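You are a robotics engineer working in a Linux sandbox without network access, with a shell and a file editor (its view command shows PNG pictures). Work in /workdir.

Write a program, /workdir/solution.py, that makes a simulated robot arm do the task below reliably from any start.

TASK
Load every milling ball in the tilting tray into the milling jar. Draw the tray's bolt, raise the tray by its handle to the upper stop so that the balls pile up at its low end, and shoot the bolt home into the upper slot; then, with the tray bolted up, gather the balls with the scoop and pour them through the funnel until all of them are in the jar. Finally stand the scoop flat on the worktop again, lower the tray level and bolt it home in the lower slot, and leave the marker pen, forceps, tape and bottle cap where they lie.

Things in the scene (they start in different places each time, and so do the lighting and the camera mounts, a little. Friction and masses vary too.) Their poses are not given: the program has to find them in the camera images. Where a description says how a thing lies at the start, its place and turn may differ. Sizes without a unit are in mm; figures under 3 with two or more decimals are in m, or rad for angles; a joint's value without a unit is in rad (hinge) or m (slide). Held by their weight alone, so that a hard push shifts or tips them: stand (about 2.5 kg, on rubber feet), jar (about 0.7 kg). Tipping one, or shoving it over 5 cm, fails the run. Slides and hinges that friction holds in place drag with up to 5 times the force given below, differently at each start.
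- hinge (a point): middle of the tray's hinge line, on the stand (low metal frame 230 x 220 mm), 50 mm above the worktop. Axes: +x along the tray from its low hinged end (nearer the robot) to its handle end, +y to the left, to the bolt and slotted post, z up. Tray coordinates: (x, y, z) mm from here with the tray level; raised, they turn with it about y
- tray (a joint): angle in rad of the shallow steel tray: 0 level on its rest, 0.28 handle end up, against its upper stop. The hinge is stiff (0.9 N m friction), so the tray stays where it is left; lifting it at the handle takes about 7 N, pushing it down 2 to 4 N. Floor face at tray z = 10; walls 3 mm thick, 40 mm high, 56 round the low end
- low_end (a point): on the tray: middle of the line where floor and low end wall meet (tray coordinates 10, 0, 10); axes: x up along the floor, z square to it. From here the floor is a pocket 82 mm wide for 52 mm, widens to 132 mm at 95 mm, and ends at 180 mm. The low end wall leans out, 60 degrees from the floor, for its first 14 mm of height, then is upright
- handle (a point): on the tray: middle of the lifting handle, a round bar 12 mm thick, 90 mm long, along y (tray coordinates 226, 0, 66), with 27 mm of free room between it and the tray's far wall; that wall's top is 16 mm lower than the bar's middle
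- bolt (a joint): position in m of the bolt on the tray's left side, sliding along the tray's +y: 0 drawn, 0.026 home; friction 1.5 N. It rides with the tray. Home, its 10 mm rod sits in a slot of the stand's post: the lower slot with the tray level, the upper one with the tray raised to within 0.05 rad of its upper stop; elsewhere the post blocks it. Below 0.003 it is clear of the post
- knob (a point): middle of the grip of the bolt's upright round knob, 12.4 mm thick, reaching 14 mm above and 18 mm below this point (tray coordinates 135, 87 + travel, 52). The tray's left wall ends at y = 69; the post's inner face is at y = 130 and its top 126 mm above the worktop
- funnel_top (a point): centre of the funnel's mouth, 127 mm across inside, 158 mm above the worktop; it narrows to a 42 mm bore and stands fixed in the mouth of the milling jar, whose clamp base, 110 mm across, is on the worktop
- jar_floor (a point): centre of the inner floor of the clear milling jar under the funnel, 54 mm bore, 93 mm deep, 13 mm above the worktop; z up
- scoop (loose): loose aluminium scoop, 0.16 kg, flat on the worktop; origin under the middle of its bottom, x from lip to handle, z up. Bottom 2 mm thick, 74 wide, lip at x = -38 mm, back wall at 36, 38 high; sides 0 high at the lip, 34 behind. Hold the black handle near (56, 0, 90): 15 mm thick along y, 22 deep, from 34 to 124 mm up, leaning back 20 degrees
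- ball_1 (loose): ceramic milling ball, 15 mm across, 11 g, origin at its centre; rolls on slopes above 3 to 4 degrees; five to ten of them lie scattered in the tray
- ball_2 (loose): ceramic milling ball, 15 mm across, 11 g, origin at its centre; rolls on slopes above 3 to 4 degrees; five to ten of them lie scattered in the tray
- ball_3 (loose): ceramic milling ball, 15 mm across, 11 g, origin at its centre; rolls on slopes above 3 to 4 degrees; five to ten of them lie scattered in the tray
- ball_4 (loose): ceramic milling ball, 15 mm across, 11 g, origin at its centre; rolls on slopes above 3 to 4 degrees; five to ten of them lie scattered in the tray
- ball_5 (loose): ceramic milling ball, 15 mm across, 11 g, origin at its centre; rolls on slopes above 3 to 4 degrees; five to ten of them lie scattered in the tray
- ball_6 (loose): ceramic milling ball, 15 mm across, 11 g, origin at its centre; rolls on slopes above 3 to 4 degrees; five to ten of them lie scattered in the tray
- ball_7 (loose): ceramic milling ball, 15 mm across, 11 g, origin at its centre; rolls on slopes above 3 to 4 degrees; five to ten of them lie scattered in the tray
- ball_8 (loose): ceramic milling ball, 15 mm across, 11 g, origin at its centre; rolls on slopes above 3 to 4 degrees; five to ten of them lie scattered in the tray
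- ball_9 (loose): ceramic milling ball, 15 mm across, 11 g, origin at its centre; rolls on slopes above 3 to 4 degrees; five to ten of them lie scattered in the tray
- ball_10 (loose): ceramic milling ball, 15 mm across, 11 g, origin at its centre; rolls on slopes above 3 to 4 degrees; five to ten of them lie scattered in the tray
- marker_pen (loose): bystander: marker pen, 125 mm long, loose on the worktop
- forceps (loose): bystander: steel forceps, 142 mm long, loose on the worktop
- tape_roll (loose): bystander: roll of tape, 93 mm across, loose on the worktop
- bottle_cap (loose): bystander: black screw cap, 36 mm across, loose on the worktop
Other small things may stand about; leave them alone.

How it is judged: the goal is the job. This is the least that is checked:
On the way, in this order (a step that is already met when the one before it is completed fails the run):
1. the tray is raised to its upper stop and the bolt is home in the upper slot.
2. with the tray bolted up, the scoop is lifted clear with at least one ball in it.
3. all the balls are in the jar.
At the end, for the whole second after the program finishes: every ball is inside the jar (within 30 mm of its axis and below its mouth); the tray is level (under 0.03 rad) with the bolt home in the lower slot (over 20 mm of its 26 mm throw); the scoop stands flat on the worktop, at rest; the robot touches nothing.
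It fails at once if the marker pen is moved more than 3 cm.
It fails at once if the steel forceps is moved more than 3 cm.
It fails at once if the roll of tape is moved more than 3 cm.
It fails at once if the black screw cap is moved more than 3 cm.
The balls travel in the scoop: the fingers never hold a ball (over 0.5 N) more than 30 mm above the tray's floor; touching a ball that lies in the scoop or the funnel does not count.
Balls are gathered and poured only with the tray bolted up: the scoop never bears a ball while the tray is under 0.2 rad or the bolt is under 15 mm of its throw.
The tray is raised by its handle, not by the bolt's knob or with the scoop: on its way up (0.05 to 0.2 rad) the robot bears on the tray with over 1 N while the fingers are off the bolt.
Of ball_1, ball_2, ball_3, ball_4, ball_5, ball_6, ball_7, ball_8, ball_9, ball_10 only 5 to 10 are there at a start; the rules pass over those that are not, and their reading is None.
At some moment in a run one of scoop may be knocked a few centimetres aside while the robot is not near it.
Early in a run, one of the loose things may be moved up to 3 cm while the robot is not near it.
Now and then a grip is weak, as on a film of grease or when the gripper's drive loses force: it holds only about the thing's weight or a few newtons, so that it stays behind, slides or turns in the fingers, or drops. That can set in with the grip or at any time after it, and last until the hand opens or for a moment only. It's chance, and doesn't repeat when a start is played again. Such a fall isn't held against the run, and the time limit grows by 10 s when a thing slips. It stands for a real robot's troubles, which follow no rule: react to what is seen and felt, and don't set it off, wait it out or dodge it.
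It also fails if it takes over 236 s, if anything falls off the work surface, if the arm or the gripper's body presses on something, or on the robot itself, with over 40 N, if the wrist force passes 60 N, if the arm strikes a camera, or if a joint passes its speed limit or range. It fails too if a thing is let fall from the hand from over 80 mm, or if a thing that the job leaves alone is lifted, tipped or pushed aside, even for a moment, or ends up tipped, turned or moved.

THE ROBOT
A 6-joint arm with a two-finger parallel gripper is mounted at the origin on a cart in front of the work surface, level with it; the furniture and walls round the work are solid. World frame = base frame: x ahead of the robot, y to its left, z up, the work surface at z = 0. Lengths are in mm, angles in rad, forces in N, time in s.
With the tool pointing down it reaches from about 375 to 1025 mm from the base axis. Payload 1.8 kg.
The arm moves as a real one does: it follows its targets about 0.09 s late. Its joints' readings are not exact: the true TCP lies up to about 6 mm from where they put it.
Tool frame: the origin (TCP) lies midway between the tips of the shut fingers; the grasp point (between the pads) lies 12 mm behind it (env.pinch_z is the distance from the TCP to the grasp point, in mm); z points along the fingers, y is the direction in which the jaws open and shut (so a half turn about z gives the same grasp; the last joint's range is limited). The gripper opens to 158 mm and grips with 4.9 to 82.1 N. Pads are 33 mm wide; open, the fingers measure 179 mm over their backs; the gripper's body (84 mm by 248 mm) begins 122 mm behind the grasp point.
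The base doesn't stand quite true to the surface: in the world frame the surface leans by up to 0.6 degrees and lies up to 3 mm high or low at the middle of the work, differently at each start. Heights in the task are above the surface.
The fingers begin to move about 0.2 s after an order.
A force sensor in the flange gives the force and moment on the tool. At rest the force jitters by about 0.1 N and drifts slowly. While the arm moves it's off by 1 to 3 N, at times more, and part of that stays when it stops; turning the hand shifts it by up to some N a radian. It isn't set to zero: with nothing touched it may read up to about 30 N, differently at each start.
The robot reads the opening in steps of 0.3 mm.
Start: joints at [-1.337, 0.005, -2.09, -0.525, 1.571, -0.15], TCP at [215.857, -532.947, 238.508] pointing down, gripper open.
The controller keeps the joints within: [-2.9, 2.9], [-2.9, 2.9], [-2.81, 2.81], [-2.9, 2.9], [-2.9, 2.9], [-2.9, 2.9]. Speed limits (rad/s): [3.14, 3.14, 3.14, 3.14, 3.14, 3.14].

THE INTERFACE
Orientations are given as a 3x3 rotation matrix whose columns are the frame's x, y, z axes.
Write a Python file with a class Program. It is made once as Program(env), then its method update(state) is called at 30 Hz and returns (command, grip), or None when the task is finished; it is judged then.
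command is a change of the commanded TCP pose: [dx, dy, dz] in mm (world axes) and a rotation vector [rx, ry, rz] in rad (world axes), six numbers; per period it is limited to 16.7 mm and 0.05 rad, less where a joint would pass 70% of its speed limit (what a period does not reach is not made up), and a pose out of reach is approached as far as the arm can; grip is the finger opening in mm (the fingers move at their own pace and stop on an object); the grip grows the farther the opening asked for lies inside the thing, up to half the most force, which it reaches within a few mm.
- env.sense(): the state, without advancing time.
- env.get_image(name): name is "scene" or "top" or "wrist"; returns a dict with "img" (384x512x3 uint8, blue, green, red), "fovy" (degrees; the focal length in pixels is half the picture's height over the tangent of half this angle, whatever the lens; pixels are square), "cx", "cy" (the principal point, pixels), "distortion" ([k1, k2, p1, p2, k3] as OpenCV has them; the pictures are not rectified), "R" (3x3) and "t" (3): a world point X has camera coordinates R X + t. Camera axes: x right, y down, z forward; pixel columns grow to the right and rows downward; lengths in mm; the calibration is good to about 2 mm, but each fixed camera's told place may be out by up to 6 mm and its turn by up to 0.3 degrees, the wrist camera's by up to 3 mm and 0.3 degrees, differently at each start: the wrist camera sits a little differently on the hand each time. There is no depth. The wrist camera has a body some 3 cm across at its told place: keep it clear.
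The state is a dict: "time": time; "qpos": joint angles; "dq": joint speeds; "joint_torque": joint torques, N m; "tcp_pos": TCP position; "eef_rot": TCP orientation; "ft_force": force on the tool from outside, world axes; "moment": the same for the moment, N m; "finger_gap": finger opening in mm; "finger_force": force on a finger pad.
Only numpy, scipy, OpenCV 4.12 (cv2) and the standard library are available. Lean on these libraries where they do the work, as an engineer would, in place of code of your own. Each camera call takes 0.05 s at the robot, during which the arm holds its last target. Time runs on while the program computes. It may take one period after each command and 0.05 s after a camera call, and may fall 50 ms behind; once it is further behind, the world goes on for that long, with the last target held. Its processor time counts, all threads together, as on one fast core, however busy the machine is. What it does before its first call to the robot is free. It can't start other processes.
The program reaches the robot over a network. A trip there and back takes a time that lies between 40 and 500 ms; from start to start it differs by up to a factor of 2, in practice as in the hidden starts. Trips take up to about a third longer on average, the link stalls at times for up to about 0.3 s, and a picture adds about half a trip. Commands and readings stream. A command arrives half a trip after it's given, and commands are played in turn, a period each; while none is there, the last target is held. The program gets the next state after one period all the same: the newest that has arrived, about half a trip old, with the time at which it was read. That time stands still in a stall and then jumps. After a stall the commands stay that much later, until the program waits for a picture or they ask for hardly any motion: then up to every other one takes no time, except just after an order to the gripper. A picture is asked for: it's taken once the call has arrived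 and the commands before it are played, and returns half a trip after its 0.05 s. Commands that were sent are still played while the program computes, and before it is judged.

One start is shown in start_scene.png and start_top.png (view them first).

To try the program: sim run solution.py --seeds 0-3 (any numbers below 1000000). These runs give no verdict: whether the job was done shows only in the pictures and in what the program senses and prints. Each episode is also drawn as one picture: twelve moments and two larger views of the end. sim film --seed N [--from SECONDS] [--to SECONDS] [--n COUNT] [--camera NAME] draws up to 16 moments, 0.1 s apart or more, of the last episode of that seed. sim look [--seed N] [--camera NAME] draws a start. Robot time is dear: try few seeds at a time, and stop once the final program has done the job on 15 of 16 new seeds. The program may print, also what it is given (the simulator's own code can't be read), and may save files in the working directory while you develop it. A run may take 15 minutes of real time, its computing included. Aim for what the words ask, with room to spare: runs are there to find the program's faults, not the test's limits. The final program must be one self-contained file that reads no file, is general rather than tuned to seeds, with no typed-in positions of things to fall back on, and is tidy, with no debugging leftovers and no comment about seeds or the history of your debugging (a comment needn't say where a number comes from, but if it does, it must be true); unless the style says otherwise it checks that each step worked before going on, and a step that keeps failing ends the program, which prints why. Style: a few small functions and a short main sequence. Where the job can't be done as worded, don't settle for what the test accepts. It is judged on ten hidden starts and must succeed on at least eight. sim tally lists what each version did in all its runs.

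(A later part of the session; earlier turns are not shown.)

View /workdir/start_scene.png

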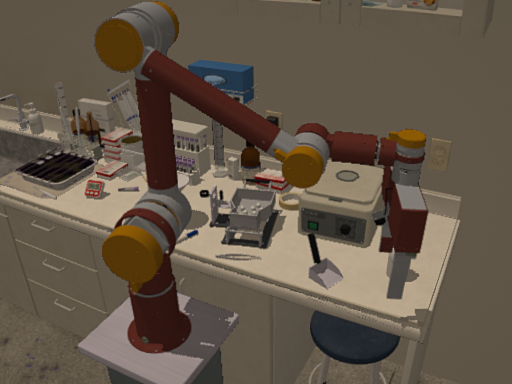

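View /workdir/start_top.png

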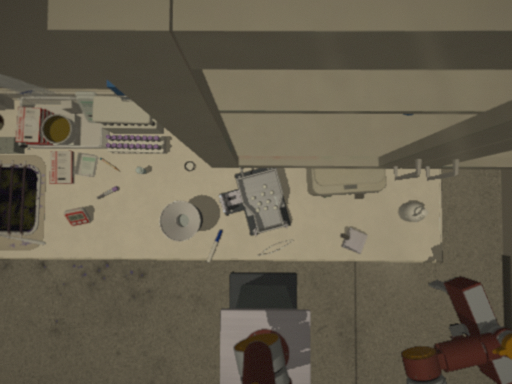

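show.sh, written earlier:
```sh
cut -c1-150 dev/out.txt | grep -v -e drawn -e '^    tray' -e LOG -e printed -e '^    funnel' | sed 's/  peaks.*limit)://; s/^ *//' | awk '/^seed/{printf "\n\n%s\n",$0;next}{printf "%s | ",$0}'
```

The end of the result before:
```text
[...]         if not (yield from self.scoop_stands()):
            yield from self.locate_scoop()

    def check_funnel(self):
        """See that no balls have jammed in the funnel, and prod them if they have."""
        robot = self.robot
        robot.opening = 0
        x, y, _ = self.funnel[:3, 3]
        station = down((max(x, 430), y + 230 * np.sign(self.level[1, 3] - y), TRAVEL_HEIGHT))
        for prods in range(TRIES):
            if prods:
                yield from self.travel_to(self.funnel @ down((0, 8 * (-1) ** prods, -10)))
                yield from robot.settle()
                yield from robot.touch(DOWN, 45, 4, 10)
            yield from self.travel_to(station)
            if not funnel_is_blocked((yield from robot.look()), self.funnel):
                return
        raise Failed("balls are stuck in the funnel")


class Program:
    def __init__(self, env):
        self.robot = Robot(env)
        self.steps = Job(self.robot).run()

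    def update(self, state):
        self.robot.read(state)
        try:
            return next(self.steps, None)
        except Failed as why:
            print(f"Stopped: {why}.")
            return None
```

```bash
cd /workdir; cat dev/t1.py; cat dev/mont.py; sh dev/show.sh | head -40
```

```text
import sys,pickle,time;sys.path.insert(0,'dev')
from a_vision import *
np.set_printoptions(precision=3,suppress=True,linewidth=160,legacy='1.25')
def draw(v,items,s=1):
    I=cv2.resize((255*(v.colour/255.)**.7).astype('uint8'),None,fx=s,fy=s,interpolation=cv2.INTER_CUBIC)
    for T,model in items:
        if T is None:continue
        for k,Q in model:
            u=(((v.project(apply(T,Q))+.5)*s-.5)*16).round().astype(np.int32)
            cv2.polylines(I,[cv2.convexHull(u) if k=='dark' else u],k=='dark',(0,255,0),1,8,4)
    return I[:310*s]
if __name__=='__main__':
  out=[]
  for s in(6,11,17,20,23,25,8,1):
    log,im=pickle.load(open(f'dev/s{s}.pkl','rb'));c=im[1];print('--',s)
    tool=frame(c['st']['eef_rot'],c['st']['tcp_pos']);told=inv(tool)@inv(frame(c['R'],c['t']))
    t=time.process_time()
    for c in im[1:3]:
        T,m=fit([View(c,np.eye(4),told,158)],PADS,np.eye(4),(2,2,2,.003,.003,.003),(5,3,2),False);print(T[:3,3],turn_between(np.eye(4),T),m)
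    mount=inv(T)@told
    V=[View(c,inv(frame(c['R'],c['t']))@inv(told),mount,c['st']['finger_gap']) for c in im[2:]];t1=time.process_time()
    tray=find_tray(V);t2=time.process_time();h=tray[2,3]-50;print(tray[:3,3],Rotation.from_matrix(tray[:3,:3]).as_euler('ZYX'))
    G=grid(*WORK_AREA,4);L=apply(inv(tray),np.c_[G,0*G[:,0]]);sc=find_scoop(V,G[(abs(L[:,0]-150)>150)|(abs(L[:,1])>70)],h);t3=time.process_time();fu=find_funnel(V,h);print(sc[:3,3],heading(sc),fu[:3,3],np.diff([t,t1,t2,t3,time.process_time()]))
    out.append(np.hstack([draw(v,[(tray,tray_model(26)),(sc,[SCOOP_HANDLE,SCOOP_RIM]),(fu,[FUNNEL_RIM])]) for v in V]))
  cv2.imwrite('a.png',np.vstack(out[:4]));cv2.imwrite('b.png',np.vstack(out[4:]))
import cv2,pickle,numpy as np,sys
log,im=pickle.load(open(f'dev/{sys.argv[1]}.pkl','rb'))
def mont(ids,n,s=1.5,w=2):
    L=[cv2.resize(im[i]['img'],None,fx=s,fy=s,interpolation=cv2.INTER_CUBIC) for i in ids]
    while len(L)%w:L.append(L[0]*0)
    cv2.imwrite(n,np.vstack([np.hstack(L[i:i+w]) for i in range(0,len(L),w)]))
mont(eval(sys.argv[2]),sys.argv[3],*map(eval,sys.argv[4:]))


seed 16: ran (55.48 s, 3.69 s of it while the program computed)
{'wrist_N': 16.0, 'joint_speed': 0.44} | scoop 0.34 [ 570.811 -249.541    6.771] 1.77 | level [482.589  86.401  58.793] -0.37 [0.93 0.89 0.77] touch -1.7 | track 0.016 [-0.015  1.245] travel 24.2 [0.94 0.95] | track 0.021 [-0.16   0.592] travel -1.1 [0.96 0.9 ] | hand angle 0.284 False | track 0.277 [-2.129 -0.5  ] travel -0.7 [1. 1.] | track 0.267 [-0.345  0.689] travel 25.2 [0.98 0.95] | scoop 0.5 [ 347.443 -259.567    7.195] 0.98 | STOPPED the scoop is not to be seen standing on the worktop | END 50.2417 | 

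seed 10: ran (137.29 s, 3.67 s of it while the program computed)
{'wrist_N': 14.45, 'joint_speed': 0.63} | scoop 0.88 [ 450.316 -224.66     3.654] 0.12 | level [442.102 -55.286  56.423] 0.07 [0.94 0.96 0.72] touch -1.3 | track 0.006 [0.029 0.096] travel 25.5 [0.83 1.  ] | track 0.007 [0.089 0.335] travel -0.5 [0.96 1.  ] | hand angle 0.285 False | track 0.283 [-0.901  0.623] travel -0.4 [1. 1.] | track 0.285 [-0.764  0.629] travel 25.7 [1. 1.] | scoop 0.86 [ 478.919 -170.56     5.378] 0.31 | along [-1.748  2.479] -0.01 [1.   0.68] | 64.2917 seat [-19  29] 21.84 | in tray 0.283 [-0.262 -0.892] [1.   0.88 0.94] | balls [-17.0, -3.0, 15.0, 33.0, -31.0] 1.0 | 78.0333 floor 0.2 y 0.0 corner [-0.148 -0.07   0.994] | in tray 0.269 [-0.022 -0.183] [1.   0.77 0.86] | balls [-23.0] 0.26 | put -0.1 | along [-2.398  3.148] -0.01 [1.   0.68] | throat 0.25006823918192406 | track 0.268 [0.191 0.673] travel 26.0 [1. 1.] | track 0.276 [-1.    -0.653] travel -0.9 [0.96 1.  ] | hand angle 0.009 True | track 0.006 [-0.306 -0.209] travel -0.7 [1. 1.] | track 0.008 [-0.174 -0.113] travel 25.6 [0.98 1.  ] | Done: the tray is empty and bolted level, and the scoop is back on the worktop. | END 133.3083 | 

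seed 5: ran (53.52 s, 3.46 s of it while the program computed)
{'wrist_N': 12.63, 'joint_speed': 0.45} | scoop 0.42 [450.15  173.858   1.4  ] -1.27 | level [460.248 102.166  54.321] -0.35 [0.98 1.   0.86] touch -0.6 | track 0.006 [-0.238  0.001] travel 22.4 [0.98 1.  ] | track 0.007 [-0.327  0.349] travel -0.5 [1. 1.] | hand angle 0.285 False | track 0.276 [-1.689 -0.905] travel 0.3 [0.98 1.  ] | track 0.273 [-0.348  0.565] travel 26.2 [0.98 1.  ] | scoop 0.44 [ 575.35  -222.756    3.659] -1.66 | STOPPED the scoop is not to be seen standing on the worktop | END 49.8833 | 

seed 2: ran (138.86 s, 3.96 s of it while the program computed)
{'wrist_N': 19.32, 'joint_speed': 0.64} | scoop 0.89 [ 425.26  -125.602    1.755] 1.47 | level [462.884  51.26   53.312] -0.06 [0.99 1.   0.86] touch 0.5 | track 0.003 [-0.019 -0.255] travel 22.1 [1. 1.] | track 0.004 [-0.047  0.138] travel 0.0 [1. 1.] | hand angle 0.285 False | track 0.283 [-1.048  0.024] travel -0.1 [1.   0.95] | track 0.285 [-0.227  1.184] travel 26.0 [1. 1.] | scoop 0.92 [ 460.608 -150.982    3.268] 1.18 | along [0.815 0.094] 0.009 [1.   0.75] | 66.2833 seat [-20  28] 21.84 | in tray 0.273 [-0.002 -0.077] [0.99 0.89 0.9 ] | balls [-32.0, -17.0, -2.0, 34.0, 12.0] 1.0 | 79.825 floor 2.0 y 0.0 corner [ 0.898 -0.522  2.144] | in tray 0.261 [ 0.056 -0.081] [1.   0.82 0.89] | balls [2.0, -34.0] 0.16 | put 0.8 | along [-0.776  2.945] 0.009 [0.9  0.75] | throat 0.49640442324863987 | track 0.268 [-0.078 -0.066] travel 26.1 [0.98 0.9 ] | track 0.273 [-1.274  0.005] travel -0.7 [1. 1.] | hand angle 0.008 True | track 0.006 [ 0.034 -0.437] travel -0.4 [1. 1.] | track 0.007 [ 0.073 -0.262] travel 25.8 [1. 1.] | Done: the tray is empty and bolted level, and the scoop is back on the worktop. | END 134.9167 | 

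seed 6: ran (148.76 s, 3.96 s of it while the program computed)
{'wrist_N': 19.64, 'joint_speed': 0.63} | scoop 0.41 [ 573.608 -356.99     6.931] 1.85 | level [453.061  16.31   58.022] -0.02 [0.95 1.   0.74] touch -2.0 | track 0.011 [ 0.535 -1.044] travel 23.2 [0.98 1.  ] | track 0.009 [0.011 0.008] travel -0.1 [1. 1.] | hand angle 0.285 False | track 0.289 [ 0.478 -0.771] travel 0.5 [1. 1.] | track 0.293 [-2.724  1.386] travel 24.8 [1. 1.] | scoop 0.86 [501.017 387.007   6.56 ] -0.11 | scoop 0.9 [501.587 385.1     6.263] -0.1 | along [-1.564 -0.617] -0.011 [0.76 0.75] | 71.8 seat [-21  28] 21.84 | in tray 0.279 [0.194 0.76 ] [1.   0.89 0.86] | balls [-33.0, -16.0, 2.0, 17.0, 32.0] 1.0 | 86.1917 floor -0.6 y 0.0 corner [-2.842 -0.241  0.149] | in tray 0.265 [-0.05   0.054] [1.   0.81 0.9 ] | balls [27.0] 0.33 | put -0.1 | along [-2.301 -3.265] 0.015 [0.83 0.51] | throat 0.44920132923186595 | track 0.276 [-0.647 -0.447] travel 24.9 [0.98 1.  ] | track 0.279 [-1.084 -0.727] travel -0.4 [1. 1.] | hand angle 0.011 True | track 0.009 [-0.366 -0.888] travel 0.1 [1. 1.] | track 0.01 [-0.935  0.353] travel 26.4 [0.96 1.  ] | Done: the tray is empty and bolted level, and the scoop is back on the worktop. | END 143.3583 | 

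seed 7: ran (166.99 s, 3.34 s of it while the program computed)
{'wrist_N': 15.28, 'joint_speed': 0.57} | scoop 0.85 [ 465.179 -316.997    4.464] 1.13 | level [484.18   85.864  56.374] 0.34 [0.96 1.   0.86] touch 1.2 | track -0.001 [-0.096 -0.357] travel 22.9 [1. 1.] | track -0.0 [-0.059 -0.254] travel 0.4 [0.98 1.  ] | hand angle 0.284 False | track 0.283 [-2.14   1.286] travel 0.2 [0.98 1.  ] | track 0.284 [-1.07   0.126] travel 26.1 [0.92 0.95] | scoop 0.81 [ 411.238 -301.78     7.137] 1.41 | along [2.31  3.422] 0.029 [1.   0.87] | 64.9083 seat [-21  26] 21.84 | in tray 0.28 [-0.316 -0.538] [0.98 0.83 0.75] | balls [18.0, 3.0, 34.0] 1.0 | 78.6417 floor 2.6 y 0.0 corner [ 1.965 -0.292  2.729] | in tray 0.259 [-0.042 -0.069] [0.97 0.75 0.65] | balls [8.0] 0.68 | 103.9083 floor 2.8 y 0.8 corner [ 1.644 -0.322  3.482] | in tray 0.235 [-0.127  0.1  ] [0.99 0.76 0.89] | balls [-30.0, -13.0] 0.47 | put -0.1 | along [-1.245  2.683] 0.023 [0.88 0.89] | throat 0.399859250402313 | track 0.238 [ 0.664 -0.736] travel 26.6 [0.94 1.  ] | track 0.242 [-1.42  -1.047] travel 0.1 [1. 1.] | hand angle 0.002 True | track 0.0 [0.314 0.371] travel 0.2 [1. 1.] | track 0.003 [-0.135  0.258] travel 26.2 [0.98 1.  ] | Done: the tray is empty and bolted level, and the scoop is back on the worktop. | END 162.9333 | 

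seed 9: ran (133.32 s, 2.42 s of it while the program computed)
{'wrist_N': 18.41, 'joint_speed': 0.63} | scoop 0.82 [420.97  389.252   1.481] 0.32 | level [475.051  13.442  53.727] 0.16 [1.   1.   0.78] touch -1.1 | track 0.005 [-0.152  0.769] travel 24.9 [1. 1.] | track 0.005 [0.022 0.316] travel -0.6 [1. 1.] | hand angle 0.284 False | track 0.286 [-0.576  0.636] travel -0.4 [0.87 1.  ] | track 0.289 [-1.281  0.552] travel 25.5 [0.84 1.  ] | scoop 0.86 [387.379 355.589   2.925] 0.16 | along [-1.008 -2.297] 0.013 [0.71 0.51] | 60.3083 seat [-20  30] 21.84 | in tray 0.28 [-0.001 -1.788] [1.   0.9  0.93] | balls [-19.0, -4.0, 11.0, -33.0, 33.0] 1.0 | 73.9333 floor 0.8 y 0.0 corner [-1.632  0.219  1.67 ] | in tray 0.261 [-0.024 -0.343] [1.   0.82 0.93] | balls [-30.0, 28.0] 0.23 | put -0.2 | along [-2.406 -1.152] 0.021 [0.68 0.49] | throat 0.3932392927184445 | track 0.261 [-0.028  0.962] travel 26.2 [1. 1.] | track 0.269 [-0.955  0.126] travel -0.6 [1. 1.] | hand angle 0.008 True | track 0.003 [-0.538 -0.319] travel -0.6 [1.  0.9] | track 0.006 [-0.392  0.148] travel 25.6 [1. 1.] | Done: the tray is empty and bolted level, and the scoop is back on the worktop. | END 128.025 | 

seed 12: ran (134.55 s, 2.42 s of it while the program computed)
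{'wrist_N': 16.94, 'joint_speed': 0.61} | scoop 0.9 [ 410.739 -205.127    3.829] 2.49 | level [463.033  80.086  56.839] -0.36 [0.99 1.   0.81] touch -0.5 | track 0.007 [-0.453 -0.377] travel 24.6 [0.98 0.95] | track 0.006 [-0.395 -0.26 ] travel -0.2 [1. 1.] | hand angle 0.284 False | track 0.275 [-2.692 -0.453] travel 0.3 [1. 1.] | track 0.273 [-0.437  0.319] travel 26.2 [1. 1.] | scoop 0.92 [ 431.497 -175.728    6.111] 2.34 | along [1.859 3.456] 0.0 [0.93 0.77] | 63.2083 seat [-21  28] 21.84 | in tray 0.262 [-0.121 -0.021] [1.   0.89 0.9 ] | balls [-34.0, -13.0, 2.0, 33.0] 1.0 | 77.0083 floor 0.5 y 0.0 corner [ 0.226 -0.217  0.306] | in tray 0.253 [-0.051 -0.053] [1.   0.88 0.9 ] | balls [31.0] 0.18 | put 0.3 | along [-1.932  3.605] -0.007 [1.   0.92] | throat 0.514111200989051 | track 0.259 [ 0.134 -0.282] travel 26.5 [0.98 1.  ] | track 0.266 [-1.416 -0.931] travel -0.4 [0.98 1.  ] | hand angle 0.007 True | track 0.005 [ 0.661 -0.49 ] travel -0.2 [0.98 1.  ] | track 0.006 [ 0.058 -0.609] travel 26.1 [0.94 0.95] | Done: the tray is empty and bolted level, and the scoop is back on the worktop. | END 130.9833 | 8 run |
```

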